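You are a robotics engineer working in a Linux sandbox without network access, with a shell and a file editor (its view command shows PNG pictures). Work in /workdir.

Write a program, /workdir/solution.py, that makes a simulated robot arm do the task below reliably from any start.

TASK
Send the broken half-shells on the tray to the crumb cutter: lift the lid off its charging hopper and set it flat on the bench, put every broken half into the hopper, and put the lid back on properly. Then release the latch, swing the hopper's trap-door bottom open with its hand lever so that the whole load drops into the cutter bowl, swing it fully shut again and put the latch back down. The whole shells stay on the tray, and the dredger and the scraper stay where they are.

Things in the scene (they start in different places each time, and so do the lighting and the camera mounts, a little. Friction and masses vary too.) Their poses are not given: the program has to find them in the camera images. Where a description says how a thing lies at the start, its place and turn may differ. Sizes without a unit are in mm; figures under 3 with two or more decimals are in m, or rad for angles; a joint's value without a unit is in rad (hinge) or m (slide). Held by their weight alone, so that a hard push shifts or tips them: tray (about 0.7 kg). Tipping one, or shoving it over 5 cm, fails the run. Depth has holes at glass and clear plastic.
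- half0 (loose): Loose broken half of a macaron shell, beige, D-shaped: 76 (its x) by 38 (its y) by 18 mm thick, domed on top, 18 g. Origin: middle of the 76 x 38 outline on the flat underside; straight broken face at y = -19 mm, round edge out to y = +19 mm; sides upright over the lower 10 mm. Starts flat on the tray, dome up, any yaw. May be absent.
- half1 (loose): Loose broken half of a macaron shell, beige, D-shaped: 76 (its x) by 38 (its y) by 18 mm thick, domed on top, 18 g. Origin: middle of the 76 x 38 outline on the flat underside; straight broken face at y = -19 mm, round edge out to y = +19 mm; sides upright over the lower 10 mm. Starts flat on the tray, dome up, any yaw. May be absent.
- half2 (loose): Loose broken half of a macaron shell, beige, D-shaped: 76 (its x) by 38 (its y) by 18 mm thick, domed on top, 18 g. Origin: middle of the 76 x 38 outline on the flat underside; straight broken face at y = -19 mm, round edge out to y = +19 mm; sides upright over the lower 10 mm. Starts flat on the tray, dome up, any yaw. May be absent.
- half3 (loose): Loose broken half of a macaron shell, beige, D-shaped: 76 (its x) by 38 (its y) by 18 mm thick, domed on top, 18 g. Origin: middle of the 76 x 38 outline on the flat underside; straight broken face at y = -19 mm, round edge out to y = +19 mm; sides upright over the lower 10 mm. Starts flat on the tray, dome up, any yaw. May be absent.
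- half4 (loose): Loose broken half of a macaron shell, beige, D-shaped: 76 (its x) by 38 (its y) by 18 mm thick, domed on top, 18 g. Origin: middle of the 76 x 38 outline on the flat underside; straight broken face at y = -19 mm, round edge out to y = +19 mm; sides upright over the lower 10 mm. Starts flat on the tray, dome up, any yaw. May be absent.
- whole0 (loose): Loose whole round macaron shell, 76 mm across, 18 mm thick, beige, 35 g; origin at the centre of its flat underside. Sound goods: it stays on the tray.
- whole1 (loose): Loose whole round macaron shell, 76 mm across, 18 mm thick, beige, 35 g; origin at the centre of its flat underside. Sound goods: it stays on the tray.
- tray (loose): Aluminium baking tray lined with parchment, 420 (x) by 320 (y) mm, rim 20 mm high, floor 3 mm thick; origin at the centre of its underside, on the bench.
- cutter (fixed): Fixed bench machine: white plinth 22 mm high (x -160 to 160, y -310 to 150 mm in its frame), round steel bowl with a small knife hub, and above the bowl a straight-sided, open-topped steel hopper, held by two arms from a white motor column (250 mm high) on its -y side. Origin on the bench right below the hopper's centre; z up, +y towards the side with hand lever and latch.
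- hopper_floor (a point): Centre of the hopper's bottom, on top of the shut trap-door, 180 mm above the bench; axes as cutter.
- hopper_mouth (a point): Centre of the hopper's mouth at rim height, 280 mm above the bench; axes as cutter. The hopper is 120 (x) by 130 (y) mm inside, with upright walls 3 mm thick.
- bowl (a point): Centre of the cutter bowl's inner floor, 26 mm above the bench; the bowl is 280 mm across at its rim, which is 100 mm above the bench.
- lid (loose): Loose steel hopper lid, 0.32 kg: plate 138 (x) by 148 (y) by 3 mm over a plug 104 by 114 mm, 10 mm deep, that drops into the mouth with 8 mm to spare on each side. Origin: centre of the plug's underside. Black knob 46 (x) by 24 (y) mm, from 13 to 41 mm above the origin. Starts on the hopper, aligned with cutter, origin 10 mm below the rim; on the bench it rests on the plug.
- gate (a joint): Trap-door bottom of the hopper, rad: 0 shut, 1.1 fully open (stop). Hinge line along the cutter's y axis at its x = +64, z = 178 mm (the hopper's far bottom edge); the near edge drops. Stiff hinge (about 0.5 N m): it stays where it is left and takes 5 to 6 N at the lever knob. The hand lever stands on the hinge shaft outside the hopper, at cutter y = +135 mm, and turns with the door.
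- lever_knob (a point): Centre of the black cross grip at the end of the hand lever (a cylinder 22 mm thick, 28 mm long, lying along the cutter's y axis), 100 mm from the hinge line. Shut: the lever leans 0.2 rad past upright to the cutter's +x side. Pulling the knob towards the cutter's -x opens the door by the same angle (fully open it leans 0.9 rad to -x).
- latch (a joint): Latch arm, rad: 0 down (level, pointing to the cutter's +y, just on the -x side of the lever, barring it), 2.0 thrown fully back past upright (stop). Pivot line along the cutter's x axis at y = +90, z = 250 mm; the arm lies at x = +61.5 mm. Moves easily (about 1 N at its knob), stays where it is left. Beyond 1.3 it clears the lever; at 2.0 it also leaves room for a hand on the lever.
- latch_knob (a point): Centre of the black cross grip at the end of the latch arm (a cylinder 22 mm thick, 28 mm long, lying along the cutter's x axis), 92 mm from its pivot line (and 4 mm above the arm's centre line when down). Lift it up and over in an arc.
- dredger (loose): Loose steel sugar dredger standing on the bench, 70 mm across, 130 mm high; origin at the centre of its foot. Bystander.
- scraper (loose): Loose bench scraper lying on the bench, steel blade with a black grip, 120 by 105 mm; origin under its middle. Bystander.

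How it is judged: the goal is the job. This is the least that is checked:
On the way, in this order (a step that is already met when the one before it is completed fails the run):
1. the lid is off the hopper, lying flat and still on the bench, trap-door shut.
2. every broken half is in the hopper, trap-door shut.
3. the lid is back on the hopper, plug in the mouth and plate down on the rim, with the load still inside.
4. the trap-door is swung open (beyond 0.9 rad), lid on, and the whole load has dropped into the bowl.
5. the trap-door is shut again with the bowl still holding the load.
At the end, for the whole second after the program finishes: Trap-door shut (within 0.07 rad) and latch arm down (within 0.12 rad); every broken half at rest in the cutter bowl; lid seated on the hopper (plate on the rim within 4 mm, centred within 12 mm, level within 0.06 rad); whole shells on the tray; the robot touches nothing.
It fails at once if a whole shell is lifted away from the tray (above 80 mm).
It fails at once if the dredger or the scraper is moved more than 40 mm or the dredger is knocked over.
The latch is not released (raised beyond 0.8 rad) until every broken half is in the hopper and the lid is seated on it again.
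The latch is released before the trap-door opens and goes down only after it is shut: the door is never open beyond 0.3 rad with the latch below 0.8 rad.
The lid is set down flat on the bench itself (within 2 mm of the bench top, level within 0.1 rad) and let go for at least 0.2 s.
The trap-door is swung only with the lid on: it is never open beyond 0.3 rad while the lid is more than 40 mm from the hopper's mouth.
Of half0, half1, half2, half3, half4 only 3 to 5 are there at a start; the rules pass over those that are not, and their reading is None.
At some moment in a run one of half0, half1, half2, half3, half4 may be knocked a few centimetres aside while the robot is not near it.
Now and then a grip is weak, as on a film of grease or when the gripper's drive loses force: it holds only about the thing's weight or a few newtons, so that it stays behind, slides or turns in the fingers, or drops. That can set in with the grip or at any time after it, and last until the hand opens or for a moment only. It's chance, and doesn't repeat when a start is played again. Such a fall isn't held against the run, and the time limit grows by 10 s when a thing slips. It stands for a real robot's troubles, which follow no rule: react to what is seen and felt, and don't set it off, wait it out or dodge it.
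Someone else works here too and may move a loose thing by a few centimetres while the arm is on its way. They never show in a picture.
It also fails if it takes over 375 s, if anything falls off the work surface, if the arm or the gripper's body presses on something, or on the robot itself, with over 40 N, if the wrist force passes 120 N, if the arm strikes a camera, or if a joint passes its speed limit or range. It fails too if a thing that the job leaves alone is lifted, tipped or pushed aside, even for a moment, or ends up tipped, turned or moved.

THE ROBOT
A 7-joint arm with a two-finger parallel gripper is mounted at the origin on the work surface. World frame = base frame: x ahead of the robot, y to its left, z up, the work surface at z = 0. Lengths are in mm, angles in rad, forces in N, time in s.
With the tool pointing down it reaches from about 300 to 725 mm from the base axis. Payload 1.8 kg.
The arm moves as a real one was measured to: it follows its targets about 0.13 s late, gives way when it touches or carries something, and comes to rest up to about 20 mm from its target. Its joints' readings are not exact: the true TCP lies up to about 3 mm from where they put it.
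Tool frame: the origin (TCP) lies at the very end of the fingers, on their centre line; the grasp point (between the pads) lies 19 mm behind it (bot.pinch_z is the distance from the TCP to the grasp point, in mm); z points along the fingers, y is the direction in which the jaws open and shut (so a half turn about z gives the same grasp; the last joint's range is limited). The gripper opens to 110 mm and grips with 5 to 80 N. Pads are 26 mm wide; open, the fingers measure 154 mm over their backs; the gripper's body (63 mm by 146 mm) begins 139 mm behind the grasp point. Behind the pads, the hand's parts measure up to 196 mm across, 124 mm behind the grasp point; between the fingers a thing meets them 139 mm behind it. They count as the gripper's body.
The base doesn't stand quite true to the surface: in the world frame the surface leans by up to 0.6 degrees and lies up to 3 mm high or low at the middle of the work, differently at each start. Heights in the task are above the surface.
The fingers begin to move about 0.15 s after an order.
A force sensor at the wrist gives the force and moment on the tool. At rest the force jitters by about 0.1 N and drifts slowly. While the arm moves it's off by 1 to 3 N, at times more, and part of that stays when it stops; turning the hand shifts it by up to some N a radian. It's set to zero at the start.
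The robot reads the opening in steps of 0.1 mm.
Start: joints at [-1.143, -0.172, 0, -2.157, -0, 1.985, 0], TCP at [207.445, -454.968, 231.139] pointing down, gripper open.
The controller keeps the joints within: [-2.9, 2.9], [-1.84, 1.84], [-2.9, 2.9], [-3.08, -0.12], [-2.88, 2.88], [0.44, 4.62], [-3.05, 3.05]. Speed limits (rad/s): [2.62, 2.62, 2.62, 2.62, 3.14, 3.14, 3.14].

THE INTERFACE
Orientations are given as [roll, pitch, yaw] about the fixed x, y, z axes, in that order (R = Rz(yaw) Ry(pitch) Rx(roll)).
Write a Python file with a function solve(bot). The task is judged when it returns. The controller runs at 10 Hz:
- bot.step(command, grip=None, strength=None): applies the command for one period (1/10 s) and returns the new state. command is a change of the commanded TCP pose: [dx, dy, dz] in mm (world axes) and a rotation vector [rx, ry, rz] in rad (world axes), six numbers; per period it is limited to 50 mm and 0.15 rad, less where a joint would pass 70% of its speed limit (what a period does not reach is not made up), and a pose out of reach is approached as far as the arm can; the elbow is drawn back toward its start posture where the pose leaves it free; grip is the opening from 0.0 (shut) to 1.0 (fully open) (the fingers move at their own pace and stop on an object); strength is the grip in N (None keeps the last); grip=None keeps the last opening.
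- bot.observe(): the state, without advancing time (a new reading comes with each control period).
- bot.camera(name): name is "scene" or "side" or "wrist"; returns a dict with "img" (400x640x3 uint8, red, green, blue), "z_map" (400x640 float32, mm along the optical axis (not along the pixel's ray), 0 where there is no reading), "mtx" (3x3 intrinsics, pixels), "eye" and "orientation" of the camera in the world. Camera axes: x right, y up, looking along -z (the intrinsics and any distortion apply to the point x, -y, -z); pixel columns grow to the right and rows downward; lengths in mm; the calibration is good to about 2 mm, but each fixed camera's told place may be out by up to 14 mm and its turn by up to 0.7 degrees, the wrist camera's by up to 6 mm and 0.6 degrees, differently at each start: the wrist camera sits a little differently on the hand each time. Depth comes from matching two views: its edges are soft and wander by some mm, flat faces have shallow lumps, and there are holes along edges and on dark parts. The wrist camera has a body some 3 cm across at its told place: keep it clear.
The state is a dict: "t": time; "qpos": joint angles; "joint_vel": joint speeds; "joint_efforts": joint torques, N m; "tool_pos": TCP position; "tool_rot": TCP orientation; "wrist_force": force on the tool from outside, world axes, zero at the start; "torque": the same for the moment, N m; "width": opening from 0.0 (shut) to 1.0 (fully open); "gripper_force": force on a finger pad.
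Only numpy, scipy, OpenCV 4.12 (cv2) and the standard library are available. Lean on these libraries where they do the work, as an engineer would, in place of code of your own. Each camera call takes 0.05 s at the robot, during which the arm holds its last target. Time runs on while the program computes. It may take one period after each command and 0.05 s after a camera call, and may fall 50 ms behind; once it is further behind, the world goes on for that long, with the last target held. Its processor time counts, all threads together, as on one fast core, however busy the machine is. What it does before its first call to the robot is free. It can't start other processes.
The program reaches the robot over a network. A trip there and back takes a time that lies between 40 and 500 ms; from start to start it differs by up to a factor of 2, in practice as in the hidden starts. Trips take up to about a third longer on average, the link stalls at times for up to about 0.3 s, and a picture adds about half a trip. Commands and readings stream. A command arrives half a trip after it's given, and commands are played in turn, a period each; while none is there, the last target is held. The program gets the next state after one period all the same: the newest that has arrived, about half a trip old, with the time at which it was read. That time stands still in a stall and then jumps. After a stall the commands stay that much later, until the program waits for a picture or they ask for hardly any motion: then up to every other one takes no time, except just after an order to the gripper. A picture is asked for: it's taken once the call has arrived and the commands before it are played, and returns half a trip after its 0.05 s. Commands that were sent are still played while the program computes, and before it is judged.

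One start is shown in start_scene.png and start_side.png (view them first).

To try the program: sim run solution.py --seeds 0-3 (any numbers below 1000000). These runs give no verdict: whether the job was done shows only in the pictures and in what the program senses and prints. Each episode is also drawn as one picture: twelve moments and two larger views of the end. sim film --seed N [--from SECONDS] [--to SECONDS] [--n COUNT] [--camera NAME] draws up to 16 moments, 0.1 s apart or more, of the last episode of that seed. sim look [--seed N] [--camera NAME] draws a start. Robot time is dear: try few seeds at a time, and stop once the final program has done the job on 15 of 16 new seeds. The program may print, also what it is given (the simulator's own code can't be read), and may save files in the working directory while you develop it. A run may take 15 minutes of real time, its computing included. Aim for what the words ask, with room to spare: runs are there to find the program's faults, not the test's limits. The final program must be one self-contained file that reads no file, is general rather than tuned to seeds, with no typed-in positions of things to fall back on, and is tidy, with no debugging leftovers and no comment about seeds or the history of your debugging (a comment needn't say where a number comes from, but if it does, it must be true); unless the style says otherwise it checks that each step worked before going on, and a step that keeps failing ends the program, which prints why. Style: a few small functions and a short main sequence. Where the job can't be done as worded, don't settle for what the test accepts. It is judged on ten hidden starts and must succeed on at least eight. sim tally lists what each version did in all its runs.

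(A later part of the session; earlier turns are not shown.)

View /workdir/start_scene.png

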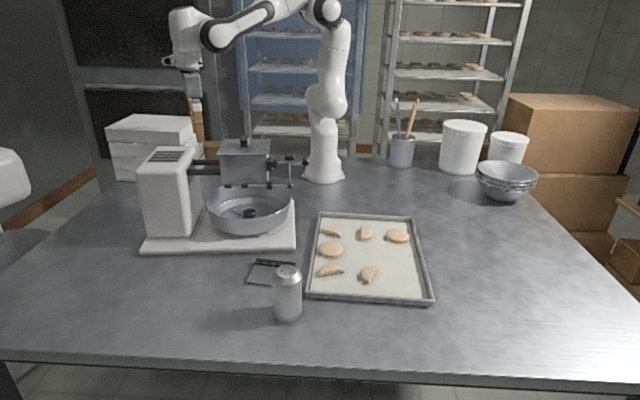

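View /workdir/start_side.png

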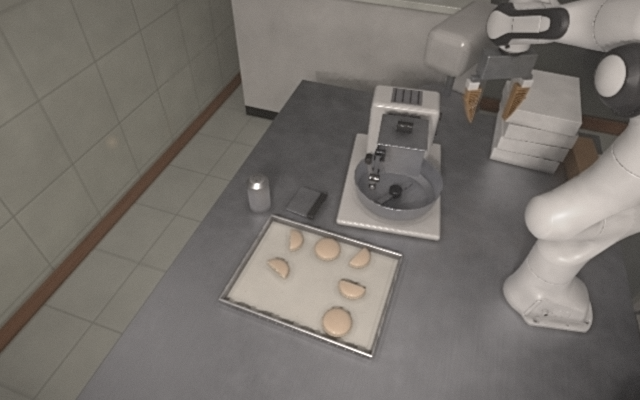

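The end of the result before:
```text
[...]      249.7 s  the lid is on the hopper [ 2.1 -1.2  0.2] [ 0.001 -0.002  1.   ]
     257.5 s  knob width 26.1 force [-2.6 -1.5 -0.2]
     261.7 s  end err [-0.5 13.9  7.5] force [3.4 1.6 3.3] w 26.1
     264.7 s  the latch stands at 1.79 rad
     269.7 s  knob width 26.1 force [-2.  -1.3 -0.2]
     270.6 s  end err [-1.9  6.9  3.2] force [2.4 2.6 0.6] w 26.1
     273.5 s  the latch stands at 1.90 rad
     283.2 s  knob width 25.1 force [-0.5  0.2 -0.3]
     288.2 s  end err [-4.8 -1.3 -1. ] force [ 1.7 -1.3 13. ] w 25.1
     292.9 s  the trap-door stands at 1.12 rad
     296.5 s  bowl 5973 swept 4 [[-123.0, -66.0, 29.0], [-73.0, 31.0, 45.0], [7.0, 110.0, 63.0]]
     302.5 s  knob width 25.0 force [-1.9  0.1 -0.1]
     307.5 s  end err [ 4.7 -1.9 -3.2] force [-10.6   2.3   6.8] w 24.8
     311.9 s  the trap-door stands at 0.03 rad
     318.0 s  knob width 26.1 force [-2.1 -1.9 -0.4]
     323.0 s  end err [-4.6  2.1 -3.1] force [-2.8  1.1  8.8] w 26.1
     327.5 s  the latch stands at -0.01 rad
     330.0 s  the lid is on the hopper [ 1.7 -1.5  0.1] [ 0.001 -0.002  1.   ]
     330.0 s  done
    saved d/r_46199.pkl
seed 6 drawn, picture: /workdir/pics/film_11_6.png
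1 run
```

```bash
cd /workdir; wc -l solution.py; grep -c "^def \|^class " solution.py; grep "^def " solution.py | sort | uniq -d; sim film --seed 6 --from 186 --to 212 --n 12 --camera wrist
```

View /workdir/pics/film_11_6.png

```text
825 solution.py
46
picture: /workdir/pics/part_1_6.png
```

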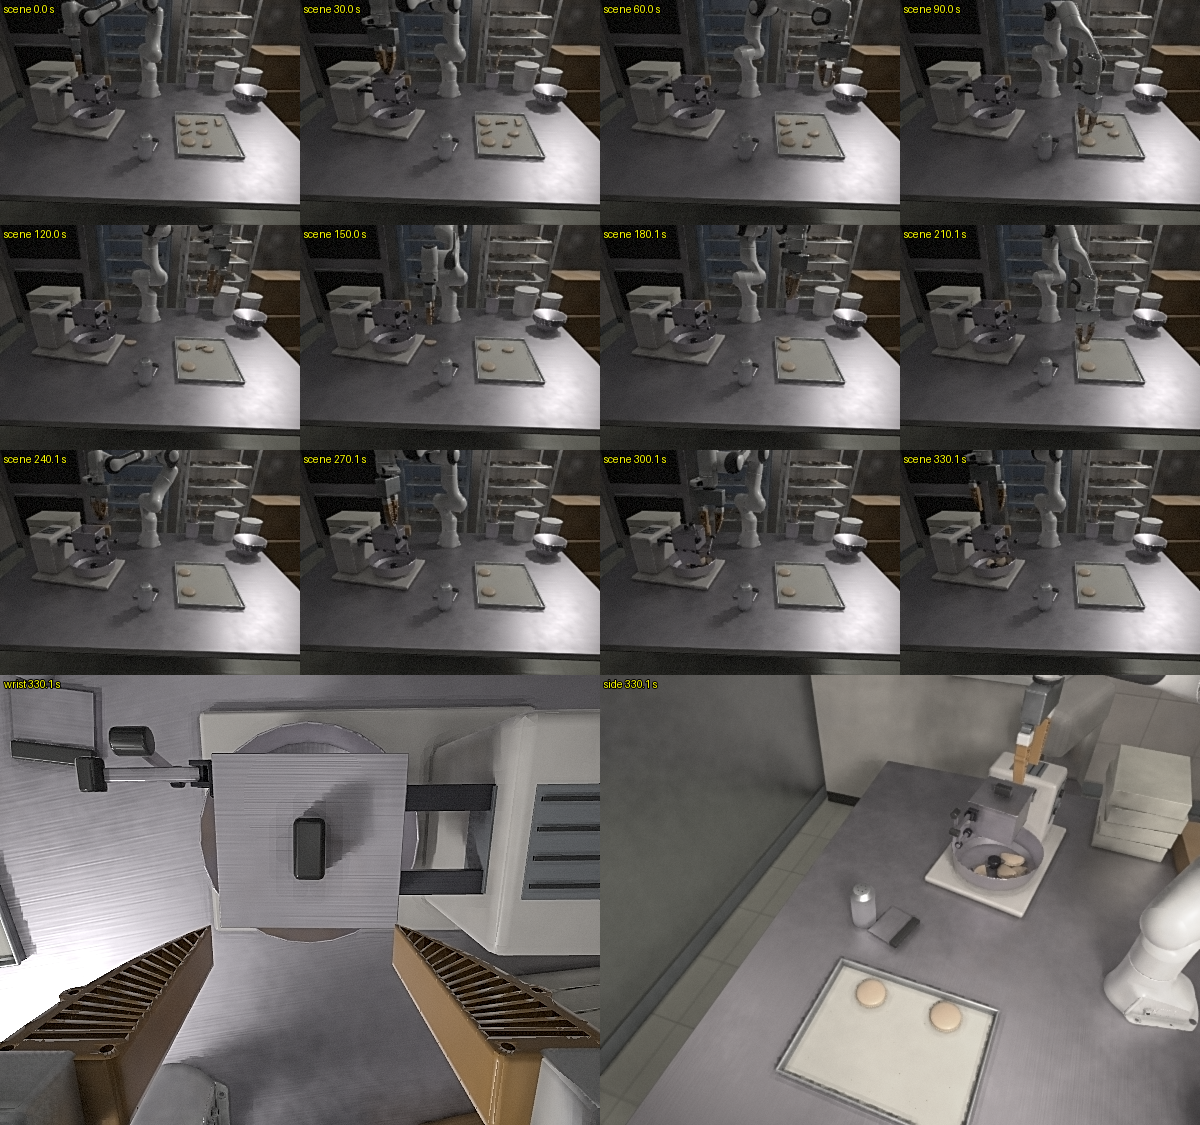

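View /workdir/pics/part_1_6.png

```bash
cd /workdir; cat solution.py
```

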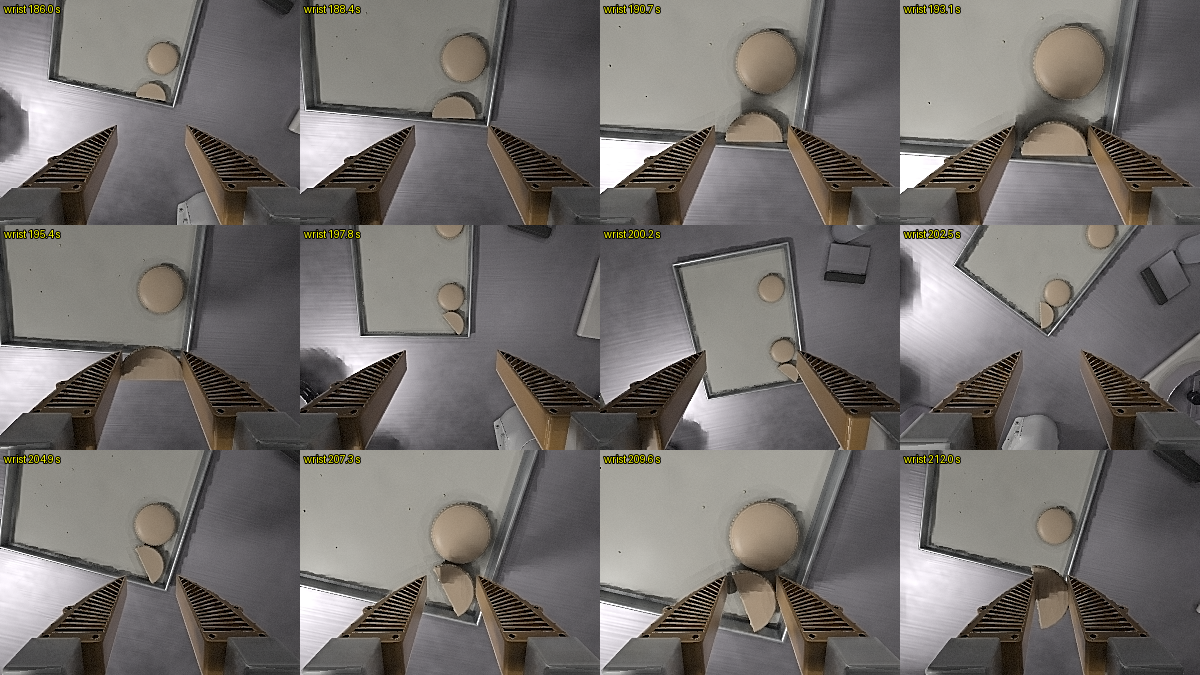

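```text
"""Send the broken half-shells on the tray to the crumb cutter.  Units: mm, rad, N, s."""
from collections import deque, namedtuple
from itertools import product

import cv2
import numpy as np
from scipy import ndimage
from scipy.optimize import least_squares
from scipy.spatial import cKDTree
from scipy.spatial.transform import Rotation

X, Y, Z = np.eye(3)
PERIOD = 0.1
DELAY = 6                 # periods until a command shows fully in the readings
TRIES = 5
MAX_OPENING = 110.0
PAD_HALF_WIDTH = 13.0
CAMERA_AHEAD, CAMERA_ABOVE = 85.0, 222.0     # wrist camera from the TCP, hand pointing down
TRAVEL_Z = 375.0          # fingertip height for looking around
CLEAR_Z = 325.0           # fingertips clear the open hopper and its levers
MIN_REACH, MAX_REACH = 300.0, 680.0
RIM_Z = 280.0
LID_TOP_Z = 283.0         # top of the seated lid's plate
LID_TOP = 13.0            # top of the plate above the plug's underside
LID_SIZE = np.array([138.0, 148.0])
HOPPER_HALF = np.array([60.0, 65.0])
# Plan outline of hopper, latch and hand lever: the parts that stand high enough to meet the hand's body.
OVERHANG = [(-69, -74), (-69, 74), (47, 74), (47, 193), (76, 193), (76, 149), (95, 149), (95, -74)]
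BOWL_RADIUS = 140.0
SHELL_RADIUS = 38.0
KNOB_RADIUS = 11.0

# A hand lever in the cutter's frame: its knob lies at pivot + cos(angle) * u + sin(angle) * v.
Lever = namedtuple("Lever", "name pivot u v stop hand_yaw strength push")
LATCH = Lever("latch", np.array([61.5, 90, 250]), np.array([0, 92, 4]), np.array([0, -4, 92]),
              2.0, np.pi / 2, 15, 6)
DOOR = Lever("trap-door", np.array([64, 135, 178]), 100 * np.array([np.sin(0.2), 0, np.cos(0.2)]),
             100 * np.array([-np.cos(0.2), 0, np.sin(0.2)]), 1.1, 0.0, 30, 17)

Lid = namedtuple("Lid", "centre normal yaw on_bench")     # centre: middle of the plate's top
Half = namedtuple("Half", "centre top points in_full_view")
Grasp = namedtuple("Grasp", "centre yaw width opening score")


class Failed(Exception):
    """A step that cannot be completed."""


# ---------------------------------------------------------------- geometry

def heading(yaw):
    return np.array([np.cos(yaw), np.sin(yaw), 0.0])


def fold(angle, about=0.0):
    """The angle, give or take half turns, that is nearest to `about`."""
    return about + (angle - about + np.pi / 2) % np.pi - np.pi / 2


def gap(a, b):
    """Horizontal distance."""
    return np.linalg.norm(np.asarray(a)[..., :2] - np.asarray(b)[..., :2], axis=-1)


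def at_height(point, z):
    return np.array([point[0], point[1], z])


def hand_rotation(pose):
    """Orientation of a hand pose [x, y, z, tilt about x, tilt about y, yaw]."""
    return Rotation.from_rotvec([pose[3], pose[4], 0]) * Rotation.from_euler("xz", [np.pi, pose[5]])


def finger_thickness(height):
    """Thickness of the wedge-shaped finger this far from its tip."""
    return np.minimum(4.0 + 0.47 * height, 43.0)


def fit_plane(points, bands):
    """Point and upward normal of the dominant plane, refitted within ever narrower bands."""
    origin, normal = np.median(points, axis=0), Z
    for band in bands:
        near = points[np.abs((points - origin) @ normal) < band]
        if len(near) > 20:
            origin, normal = near.mean(axis=0), np.linalg.eigh(np.cov(near.T))[1][:, 0]
    return origin, normal * np.sign(normal[2])


def fit_rectangle(xy):
    """Centre, (short, long) sides and direction of the short side of the tightest rectangle."""
    centre, size, angle = cv2.minAreaRect(xy.astype(np.float32))
    return np.array(centre), np.sort(size), np.radians(angle) + (np.pi / 2) * (size[0] > size[1])


def fit_outline(xy, centre, size, yaw):
    """Refine a rectangle on points of its outline, ignoring those where it is hidden."""
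    def misfit(p):
        local = (xy - p[:2]) @ np.array([heading(p[4])[:2], heading(p[4] + np.pi / 2)[:2]]).T
        return (np.abs(local) - p[2:4] / 2).max(axis=1)
    p = least_squares(misfit, np.r_[centre, size - 2, yaw], loss="cauchy", x_scale=[1, 1, 1, 1, 0.01]).x
    return p[:2], p[2:4], p[4]


def grow(mask, by):
    return cv2.dilate(mask.astype(np.uint8), np.ones((2 * by + 1,) * 2)) > 0


def shrink(mask, by):
    return ~grow(~mask, by)


def filled(mask):
    outlines = cv2.findContours(mask.astype(np.uint8), cv2.RETR_EXTERNAL, cv2.CHAIN_APPROX_SIMPLE)[0]
    return cv2.drawContours(np.zeros(mask.shape, np.uint8), outlines, -1, 1, cv2.FILLED) > 0


def inset(mask):
    """Distance from the mask's edge, in cells."""
    return cv2.distanceTransform(mask.astype(np.uint8), cv2.DIST_L2, 5)


def blobs(mask, least):
    """Connected parts of a mask that have at least so many pixels, largest first."""
    count, labels, stats, _ = cv2.connectedComponentsWithStats(mask.astype(np.uint8), connectivity=4)
    sizes = stats[:, cv2.CC_STAT_AREA]
    return [labels == i for i in sorted(range(1, count), key=lambda i: -sizes[i]) if sizes[i] >= least]


class Cutter:
    """The cutter's frame, taken from the lid as it sits on the hopper at the start."""

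    def __init__(self, lid):
        self.yaw = lid.yaw
        self.rot = Rotation.align_vectors([lid.normal], [Z])[0] * Rotation.from_euler("z", lid.yaw)
        self.origin = lid.centre - LID_TOP_Z * lid.normal
        self.lid_seat = lid
        corners = np.array(OVERHANG)
        outline = np.linspace(corners, np.roll(corners, 1, axis=0), 12).reshape(-1, 2)
        self.overhang = self.world(np.c_[outline, np.full(len(outline), RIM_Z)])[:, :2]

    def world(self, local):
        return self.origin + self.rot.apply(local)

    def local(self, world):
        return self.rot.inv().apply(world - self.origin)


# ---------------------------------------------------------------- robot

class View:
    """One picture as world points, with height above the bench and colour relative to the bench."""

    def __init__(self, picture, eye, rot, hand=None):
        depth, k = cv2.medianBlur(picture["z_map"], 3), picture["mtx"]
        row, col = np.indices(depth.shape)
        rays = np.dstack([(col - k[0, 2]) / k[0, 0], (k[1, 2] - row) / k[1, 1], -np.ones_like(depth)])
        self.points = (rays * depth[..., None]) @ rot.as_matrix().T + eye
        self.pixel_size = depth / k[0, 0]
        self.ok = depth > 0
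        hidden = np.pad(np.zeros((depth.shape[0] - 2, depth.shape[1] - 2), bool), 1, constant_values=True)
        if hand is not None:
            tcp, along = hand
            hidden |= grow(self.ok & ((self.points - tcp) @ along < 2), 5)
        self.ok &= ~hidden
        self.verge = grow(hidden, 2)           # next to the fingers or the picture's edge
        low = self.points[::4, ::4][(self.ok & (np.abs(self.points[..., 2]) < 45))[::4, ::4]]
        origin, normal = fit_plane(low, (20, 10, 5, 3)) if len(low) > 500 else (np.zeros(3), Z)
        self.height = (self.points - origin) @ normal
        rgb = np.log(cv2.GaussianBlur(picture["img"].astype(np.float32), (0, 0), 1) + 3)
        tint = rgb[..., :2] - rgb[..., 1:]
        bench = self.ok & (np.abs(self.height) < 5)
        if bench.any():
            tint -= np.median(tint[bench][::7], axis=0)
        self.red, self.yellow = tint[..., 0], tint[..., 1]
        self.beige = self.ok & (self.red > 0.05) & (self.red + self.yellow > 0.1)


class Robot:
    """Smooth moves of a hand pose [x, y, z, tilt x, tilt y, yaw], gripping and looking."""

    def __init__(self, bot):
        self.bot = bot
        self.state = bot.observe()
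        self.pose = np.r_[self.state["tool_pos"], 0, 0, self.state["tool_rot"][2]]
        self.recent = deque([self.pose], maxlen=DELAY)
        self.trims = deque([np.zeros(6)], maxlen=DELAY // 2)
        self.fresh = True
        self.datum = 0.0          # height as the wrist camera sees it, less height as the joints tell it
        self.opening, self.strength = MAX_OPENING, 30
        self.camera_turn, self.camera_shift = Rotation.identity(), np.zeros(3)    # tool frame

    @property
    def tcp(self):
        return self.state["tool_pos"] + self.datum * Z

    @property
    def rot(self):
        return Rotation.from_euler("xyz", self.state["tool_rot"])

    @property
    def width(self):
        return self.state["width"] * MAX_OPENING

    @property
    def force(self):
        return self.state["wrist_force"]

    def log(self, text):
        print(f"{self.state['t']:6.1f} s  {text}")

    def error(self):
        return np.r_[self.pose[:3] - self.tcp, (hand_rotation(self.pose) * self.rot.inv()).as_rotvec()]

    def tick(self, pose, trim=True):
        """One period towards `pose`.  In slow moves, the axes that stand still have the arm's
        resting error trimmed away, allowing for the trims that are still on their way."""
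        self.recent.append(pose)
        travel = np.ptp(self.recent, axis=0) * [1, 1, 1, 300, 300, 300]
        fix = np.zeros(6)
        if trim and self.fresh and travel.max() < 40:
            fix = 0.35 * (travel < 1) * (self.error() - np.sum(self.trims, axis=0))
            fix = np.clip(fix, [-4] * 3 + [-0.02] * 3, [4] * 3 + [0.02] * 3)
        self.trims.append(fix)
        turn = (hand_rotation(pose) * hand_rotation(self.pose).inv()).as_rotvec()
        state = self.bot.step(np.r_[pose[:3] - self.pose[:3], turn] + fix,
                              grip=self.opening / MAX_OPENING, strength=self.strength)
        self.fresh, self.state, self.pose = state["t"] > self.state["t"], state, pose

    def follow(self, poses, until=None, trim=True):
        """Play the poses; True if `until` cut them short."""
        for pose in poses:
            self.tick(pose, trim)
            if until and until():
                return True
        return False

    def wait(self, periods=DELAY, until=None, trim=True):
        return self.follow([self.pose] * periods, until, trim)

    def move(self, *points, yaw=None, tilt=None, speed=300, until=None, trim=True):
        """Go through the points with rounded corners, turning the hand on the way."""
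        path = np.array([self.pose[:3], *points])
        turn = np.r_[self.pose[3:5] if tilt is None else tilt, self.pose[5] if yaw is None else yaw]
        along = np.r_[0, np.cumsum(np.linalg.norm(np.diff(path, axis=0), axis=1) + 1e-6)]
        seconds = max(along[-1] / speed, np.linalg.norm(turn - self.pose[3:]) / 1.2)
        share = np.linspace(0, 1, int(seconds / PERIOD) + 2)
        ease = np.hanning(9 if speed > 100 else 5)[1:-1]
        poses = np.c_[np.transpose([np.interp(share * along[-1], along, axis) for axis in path.T]),
                      self.pose[3:] + np.outer(share, turn - self.pose[3:])]
        reach = gap(poses, [0, 0])
        poses[:, :2] *= np.maximum(1, min(MIN_REACH, reach[0], reach[-1]) / reach)[:, None]    # skirt the base
        poses = np.pad(poses, ((len(ease) // 2,) * 2, (0, 0)), mode="edge")
        poses = ndimage.convolve1d(poses, ease / ease.sum(), axis=0, mode="nearest")
        return self.follow(poses[1:], until, trim)

    def settle(self, tolerance=2.0, until=None):
        """Wait until the hand stays on its pose."""
        misses = deque([np.inf], maxlen=3)

        def there():
            error = self.error()
            misses.append(max(np.linalg.norm(error[:3]), 130 * np.linalg.norm(error[3:])))
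            return max(misses) < tolerance or (until and until())
        self.wait(2)
        self.wait(30, there)

    def rise(self, z, speed=200, until=None):
        return self.pose[2] < z - 1 and self.move(at_height(self.pose, z), speed=speed, until=until)

    def lower(self, z, speed, limit):
        """Go straight down until something pushes back, then ease off; True on contact."""
        rest = self.force[2]

        def touching():
            return self.force[2] - rest > limit
        touched = self.move(at_height(self.pose, z), speed=speed, until=touching) or self.wait(4, touching)
        if touched:
            self.follow([np.r_[self.pose[:2], self.tcp[2], self.pose[3:]]] * 2, trim=False)
        return touched

    def set_datum(self, z):
        """The fingertips touch a surface that the camera puts at height z: count heights that way."""
        shift = z - self.tcp[2]
        self.datum += shift
        self.pose = self.pose + np.r_[shift * Z, 0, 0, 0]

    def grip(self, opening, strength=None):
        """Move the fingers and wait for them to stop."""
        self.opening, self.strength = min(opening, MAX_OPENING), strength or self.strength
        self.wait(DELAY - 1, trim=False)
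        for _ in range(15):
            before = self.width
            self.wait(1, trim=False)
            if self.fresh and abs(self.width - before) < 0.3:
                break

    def empty(self):
        return self.width < 10

    def picture(self):
        """A wrist picture and the hand's orientation when it was taken."""
        picture = self.bot.camera("wrist")
        self.state = self.bot.observe()
        return picture, self.tcp, self.rot

    def view(self, picture, tcp, rot):
        """The view in a wrist picture, corrected for the camera's mounting error."""
        turn = rot * self.camera_turn * rot.inv() * Rotation.from_euler("xyz", picture["orientation"])
        return View(picture, picture["eye"] + rot.apply(self.camera_shift), turn, (tcp, rot.apply(Z)))

    def look(self):
        self.wait(2, trim=False)
        self.wait(12, lambda: np.abs(self.state["joint_vel"]).max() < 0.05, trim=False)
        return self.view(*self.picture())

    def aim(self, point, yaw, z=TRAVEL_Z):
        """Put the point in the upper middle of the wrist picture, clear of the fingers."""
        ahead = CAMERA_AHEAD - 0.11 * (CAMERA_ABOVE + z - point[2])
        place = at_height(point - ahead * heading(yaw), z)
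        place[:2] *= np.clip(gap(place, [0, 0]), MIN_REACH, MAX_REACH) / gap(place, [0, 0])
        self.rise(z - 25, speed=300)
        self.opening = MAX_OPENING
        self.move(place, yaw=yaw, tilt=(0, 0), speed=350)

    def look_at(self, point, yaw, z=TRAVEL_Z):
        self.aim(point, yaw, z)
        return self.look()


# ---------------------------------------------------------------- perception

def rough_layout(bot):
    """Rough places of the lid and of the shells, from the two fixed cameras."""
    lid, shells = [], []
    for name in ("scene", "side"):
        picture = bot.camera(name)
        view = View(picture, picture["eye"], Rotation.from_euler("xyz", picture["orientation"]))
        reach = np.hypot(view.points[..., 0], view.points[..., 1])
        near = view.ok & (reach > 250) & (reach < 800) & (view.points[..., 0] > 150)
        lid.append(view.points[near & (np.abs(view.height - LID_TOP_Z - 5) < 18)])
        shells.append(view.points[near & view.beige & (np.abs(view.height - 18) < 12)])
    lid, shells = np.vstack(lid), np.vstack(shells)
    if len(lid) < 100 or len(shells) < 100:
        raise Failed("the fixed cameras do not show the hopper and the shells")
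    tree = cKDTree(lid[:, :2])
    densest = lid[::10][tree.query_ball_point(lid[::10, :2], 90, return_length=True).argmax()]
< truncated lines 347-501 >
            pictures.append(robot.picture())
        lids = [find_lid(robot.view(*picture)) for picture in pictures]
        if all(lids):
            break
        guess = next((lid.centre for lid in lids if lid), guess)
    else:
        raise Failed("the lid is not to be seen on the hopper")
    to_tool = pictures[0][2].inv()
    normal = (lids[0].normal + lids[1].normal) / np.linalg.norm(lids[0].normal + lids[1].normal)
    robot.camera_turn = Rotation.align_vectors([to_tool.apply(normal)], [to_tool.apply(lids[0].normal)])[0]
    centres = [picture["eye"] + (rot * robot.camera_turn * rot.inv()).apply(lid.centre - picture["eye"])
               for (picture, _, rot), lid in zip(pictures, lids)]
    robot.camera_shift = to_tool.apply(centres[1] - centres[0]) / 2 * [1, 1, 0]
    cutter = Cutter(Lid(np.mean(centres, axis=0), normal, (lids[0].yaw + lids[1].yaw) / 2, False))
    robot.log(f"cutter at {cutter.origin.round()}, turned {cutter.yaw:.3f}; camera {robot.camera_shift.round(1)}")
    return cutter, [robot.view(*picture) for picture in pictures]


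def choose_lid_spot(robot, cutter, views, tray):
    for place, yaw in ((cutter.origin * 0.6, 0.0), (tray, 0.0), (tray, np.pi / 2), (None, None)):
        spot = free_spot(views, cutter)
        if spot is not None:
            return spot
        if place is not None:
            views = views + [robot.look_at(place, yaw)]
    raise Failed("there is no room on the bench for the lid")


def search_lid(robot, cutter, places):
    for turn in (0, np.pi / 2, -np.pi / 2):
        for place in places:
            lid = find_lid(robot.look_at(place, cutter.yaw + turn))
            if lid:
                return lid
    raise Failed("the lid is not to be seen knob up")


def take_lid(robot, lid):
    """Grip the knob with the fingertips just above the plate; True if it is held."""
    for _ in range(3):
        robot.move(at_height(lid.centre + 45 * lid.normal, robot.pose[2]), lid.centre + 45 * lid.normal,
                   yaw=lid.yaw, tilt=np.cross(Z, lid.normal)[:2])
        robot.settle(3)
        before, lid = lid, find_lid(robot.look()) or lid
        if gap(before.centre, lid.centre) < 6:
            break
    robot.opening = 54
    robot.move(lid.centre + 36 * lid.normal, yaw=lid.yaw, speed=60)
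    robot.settle()
    touched = robot.lower(lid.centre[2] - 16, 22, 2.5)
    miss = robot.tcp[2] - lid.centre[2]
    robot.log(f"plate miss {miss:.1f} {touched}")
    if touched and abs(miss) < 10 and not robot.datum:
        robot.set_datum(lid.centre[2])
    if miss < 12:
        robot.grip(0, 50)
        if abs(robot.width - 24) < 5:
            return True
    robot.grip(54)
    return False


def carry_lid(robot, cutter, goal):
    """Carry the held lid to `goal` (top of its plate) and set it down; True unless it was lost."""
    z = cutter.lid_seat.centre[2] + 55
    lost = (robot.move(robot.pose[:3] + 40 * Z, speed=70, until=robot.empty)
            or robot.wait(3, robot.empty)
            or robot.move(at_height(robot.pose, z), at_height(goal, z), goal + 45 * Z, yaw=cutter.yaw,
                          tilt=np.cross(Z, cutter.lid_seat.normal)[:2], speed=250, until=robot.empty))
    if not lost:
        robot.settle(until=robot.empty)
    if robot.empty():
        robot.log("the lid slipped from the fingers")
        return False
    robot.lower(goal[2] - 28, 25, 5)
    robot.log(f"lid down {np.round(robot.tcp-goal,1)}")
    robot.grip(54)
    return True


def move_lid(robot, cutter, start, goal, is_done, what):
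    """Bring the lid from about `start` to `goal`, until a look at it satisfies `is_done`."""
    places = [start]
    for attempt in range(TRIES + 1):
        lid = search_lid(robot, cutter, places)
        if is_done(lid):
            robot.log(f"the lid is {what} {np.round(lid.centre-goal,1)} {np.round(lid.normal,3)}")
            return lid.centre
        if attempt < TRIES:
            places = [lid.centre]
            if take_lid(robot, lid):
                carried = carry_lid(robot, cutter, goal)
                places = [goal] if carried else [at_height(robot.tcp, 0), lid.centre, goal]
            robot.rise(robot.pose[2] + 45, speed=100)
    raise Failed(f"the lid could not be put {what}")


def lid_seated(cutter, lid):
    seat = cutter.lid_seat
    return (gap(lid.centre, seat.centre) < 10.5 and abs(lid.centre[2] - seat.centre[2]) < 2.5
            and lid.normal @ seat.normal > np.cos(0.03))


# ---------------------------------------------------------------- the halves

def nearest(halves, place, within):
    halves = [half for half in halves if gap(half.centre, place) < within]
    return min(halves, key=lambda half: gap(half.centre, place), default=None)


def line_up(robot, cutter, half, grasp):
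    """Plan the grip anew from close above and hover over it; returns the half and the grip once a
    last look shows that the half has stayed put, or None."""
    for _ in range(4):
        robot.opening = max(70, grasp.opening)
        above = at_height(grasp.centre - 15 * heading(grasp.yaw), half.top + 130)
        robot.rise(CLEAR_Z, speed=300)
        robot.move(at_height(above, robot.pose[2]), yaw=grasp.yaw, tilt=(0, 0), speed=350)
        robot.move(above)
        view = robot.look()
        half = nearest([other for other in find_halves(view) if other.in_full_view], half.centre, 70)
        if half is None:
            return None
        grasp = plan_grasp(view, cutter, half, robot.pose[5])
        robot.log(f"grasp {grasp.centre.round()} w {grasp.width:.0f} o {grasp.opening:.0f} s {grasp.score:.1f} top {half.top:.1f} hand {hand_clearance(cutter,grasp.centre[:2],grasp.yaw,grasp.opening):.0f}")
        if abs(grasp.yaw - robot.pose[5]) > 0.5 and gap(half.centre, cutter.overhang).min() < 130:
            continue
        robot.opening = grasp.opening
        robot.move(at_height(grasp.centre, robot.pose[2]), yaw=grasp.yaw, speed=100)
        if robot.lower(half.top + 18, 120, 8):
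            continue
        robot.settle()
        again = nearest(find_halves(robot.view(*robot.picture())), half.centre, 30)
        if again and np.mean(cKDTree(half.points[:, :2]).query(again.points[::5, :2])[0] < 3) > 0.93:
            return half, grasp
        robot.log("the half has moved")
    return None


def take_half(robot, cutter, half, grasp):
    """Feel for the surface on both sides of the half and grip it; True if it is held."""
    lined_up = line_up(robot, cutter, half, grasp)
    if not lined_up:
        return False
    half, grasp = lined_up
    touched = robot.lower(grasp.centre[2] - 12, 22, 2.5)
    robot.log(f"floor miss {np.round(robot.tcp-grasp.centre,1)} {touched}")
    if robot.tcp[2] < half.top - 9:
        robot.grip(0, 20)
        robot.log(f"width {robot.width:.1f}")
        if not robot.empty() and robot.width < grasp.width + 8:
            return True
        robot.grip(grasp.opening)
    return False


def deliver_half(robot, cutter, lane):
    """Carry the held half into the hopper and let it go there; True unless it was lost on the way."""
    offset = np.clip(HOPPER_HALF[1] - robot.width / 2 - 27, 0, 20)
    mouth = cutter.world([0, lane * offset, RIM_Z])
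    lost = (robot.move(robot.pose[:3] + 35 * Z, speed=100, until=robot.empty)
            or robot.rise(CLEAR_Z, speed=300, until=robot.empty)
            or robot.move(at_height(mouth, CLEAR_Z), mouth + 18 * Z, yaw=cutter.yaw, until=robot.empty))
    if not lost:
        robot.settle(3.5, until=robot.empty)
    if robot.empty():
        robot.log("the half slipped from the fingers")
        return False
    robot.lower(mouth[2] - 23, 50, 4)
    if not robot.empty():
        robot.grip(robot.width + 9)
    robot.rise(CLEAR_Z + 25, speed=150)
    return True


def loose_halves(robot, cutter, places):
    """The halves seen outside the hopper from these places, each with a grip, easiest first."""
    found = []
    for place, yaw in places:
        view = robot.look_at(place, yaw)
        for half in find_halves(view):
            if gap(half.centre, cutter.origin) < BOWL_RADIUS - 15:
                raise Failed("a half fell into the bowl, under the hopper, where the hand cannot get it")
            if half.in_full_view and not nearest([other for other, _ in found], half.centre, 20):
                found.append((half, plan_grasp(view, cutter, half, cutter.yaw)))
    return sorted(found, key=lambda pair: -pair[1].score)


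def search_dropped(robot, cutter, drop):
    """Look for a dropped half where it was lost, then round the cutter; none if it fell into the hopper."""
    places = [(drop, 0), (drop, np.pi / 2), (cutter.world([0, 230, 0]), np.pi / 2),
              (cutter.world([-230, 0, 0]), np.pi / 2), (cutter.world([150, 0, 0]), 0)]
    for place, turn in places:
        found = loose_halves(robot, cutter, [(place, cutter.yaw + turn)])
        if found:
            return found
    if gap(drop, cutter.origin) > 220:
        raise Failed("a dropped half is nowhere to be seen")
    robot.log("the dropped half is nowhere outside the hopper, so it fell in")
    return []


def load_hopper(robot, cutter, tray):
    """Move halves to the hopper until the tray shows none and every one is accounted for."""
    over_tray = [(tray + ahead * heading(cutter.yaw), cutter.yaw) for ahead in (-90, 40)]
    found = loose_halves(robot, cutter, over_tray)
    expected, delivered, failures, drop = len(found), 0, 0, at_height(tray, 0)
    robot.log(f"{expected} halves on the tray")
    if not found:
        raise Failed("no broken half is to be seen on the tray")
    while found:
        half, grasp = found.pop(0)
        held = take_half(robot, cutter, half, grasp)
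        if held and deliver_half(robot, cutter, (-1) ** delivered):
            delivered += 1
            robot.log(f"half {delivered} is in the hopper")
        else:
            failures += 1
            if failures > TRIES:
                raise Failed("the halves keep escaping the fingers")
            if held:
                drop = at_height(robot.tcp, 0)
            else:
                robot.log("the half was not gripped")
                found = []
            robot.rise(robot.pose[2] + 30, speed=100)
        if not found:
            found = loose_halves(robot, cutter, over_tray)
        if not found and delivered < expected:
            found = search_dropped(robot, cutter, drop)


# ---------------------------------------------------------------- latch and trap-door

def read_lever(robot, cutter, lever):
    view = robot.look_at(cutter.world([40, 120, 280]), cutter.yaw + lever.hand_yaw, TRAVEL_Z + 10)
    return lever_angle(view, cutter, lever)


def swing(robot, cutter, lever, start, end):
    """Pinch the knob by its end faces and lead it along its arc, pressing lightly on the stop."""
    def tcp(angle):
        return cutter.world(knob_place(lever, angle)) - 13 * Z
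    robot.opening = 46
    robot.move(at_height(tcp(start), robot.pose[2]), tcp(start) + 38 * Z, yaw=cutter.yaw + lever.hand_yaw, speed=250)
    robot.settle()
    if robot.lower(tcp(start)[2], 45, 5):
        robot.log(f"the fingers met something above the {lever.name}'s knob")
    else:
        robot.settle(2)
        robot.grip(0, lever.strength)
        robot.log(f"knob width {robot.width:.1f} force {np.round(robot.force,1)}")
        if abs(robot.width - 28) < 4:
            rest = robot.force
            arc = [tcp(angle) for angle in np.linspace(start, end, 30)]
            onward = (arc[-1] - arc[-2]) / np.linalg.norm(arc[-1] - arc[-2])

            def pressing(force):
                return lambda: robot.empty() or np.linalg.norm(robot.force - rest) > force
            if not robot.move(*arc, speed=50, until=pressing(30), trim=False) and (lever is DOOR or end < start):
                robot.move(arc[-1] + 40 * onward, speed=20, trim=False,
                           until=lambda: robot.empty() or (rest - robot.force) @ onward > lever.push)
            robot.wait(3, trim=False)
            robot.log(f"end err {np.round(robot.tcp-tcp(end),1)} force {np.round(robot.force-rest,1)} w {robot.width:.1f}")
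            robot.move(robot.tcp, speed=60, trim=False)
        robot.grip(44)
    robot.move(robot.pose[:3] + 40 * Z, speed=100, trim=False)


def set_lever(robot, cutter, lever, angle, goal, tolerance):
    """Swing the lever from `angle` until the camera shows it at its goal; returns that reading."""
    for _ in range(TRIES):
        swing(robot, cutter, lever, np.clip(angle, 0, lever.stop), goal)
        angle = read_lever(robot, cutter, lever)
        robot.log(f"the {lever.name} stands at {angle:.2f} rad")
        if abs(angle - goal) < tolerance:
            return angle
    raise Failed(f"the {lever.name} does not go to {goal:.2f} rad")


def load_dropped(robot, cutter):
    """True if the bowl holds shells and none lies where the open door would scoop it up."""
    view = robot.look_at(cutter.world([-270, -20, 100]), cutter.yaw + np.pi / 2, TRAVEL_Z - 10)
    points = cutter.local(view.points[shrink(view.beige, 1) & (view.height > 25) & (view.height < 160)])
    points = points[gap(points, [0, 0]) < BOWL_RADIUS]
    back, down = DOOR.pivot[0] - points[:, 0], DOOR.pivot[2] - points[:, 2]
    swept = (np.hypot(back, down) < 125) & (np.arctan2(down, back) < 1.0) & (np.abs(points[:, 1]) < HOPPER_HALF[1])
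    robot.log(f"bowl {len(points)} swept {swept.sum()} {np.percentile(points,[1,50,99],axis=0).round().tolist()}")
    return len(points) > 300 and swept.sum() < 100


def empty_hopper(robot, cutter):
    """Open and shut the trap-door, again if part of the load hangs back."""
    shut = read_lever(robot, cutter, DOOR)
    for _ in range(3):
        angle = set_lever(robot, cutter, DOOR, shut, DOOR.stop, 0.12)
        dropped = load_dropped(robot, cutter)
        set_lever(robot, cutter, DOOR, angle, np.clip(shut, -0.03, 0.03), 0.035)
        if dropped:
            return
    raise Failed("part of the load does not drop into the bowl")


# ---------------------------------------------------------------- the job

def solve(bot):
    robot = Robot(bot)
    try:
        robot.rise(TRAVEL_Z)
        hopper, tray = rough_layout(bot)
        cutter, views = locate_cutter(robot, hopper)
        seat = cutter.lid_seat.centre
        spot = choose_lid_spot(robot, cutter, views, tray) + LID_TOP * Z
        robot.log(f"spot {spot}")
        spot = move_lid(robot, cutter, seat, spot, lambda lid: lid.on_bench, "on the bench")
        load_hopper(robot, cutter, tray)
        move_lid(robot, cutter, spot, seat, lambda lid: lid_seated(cutter, lid), "on the hopper")
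        thrown = set_lever(robot, cutter, LATCH, 0.0, LATCH.stop, 0.13)
        empty_hopper(robot, cutter)
        set_lever(robot, cutter, LATCH, thrown, 0.0, 0.07)
        move_lid(robot, cutter, seat, seat, lambda lid: lid_seated(cutter, lid), "on the hopper")
        robot.log("done")
    except Failed as why:
        robot.log(f"stopped: {why}")
```

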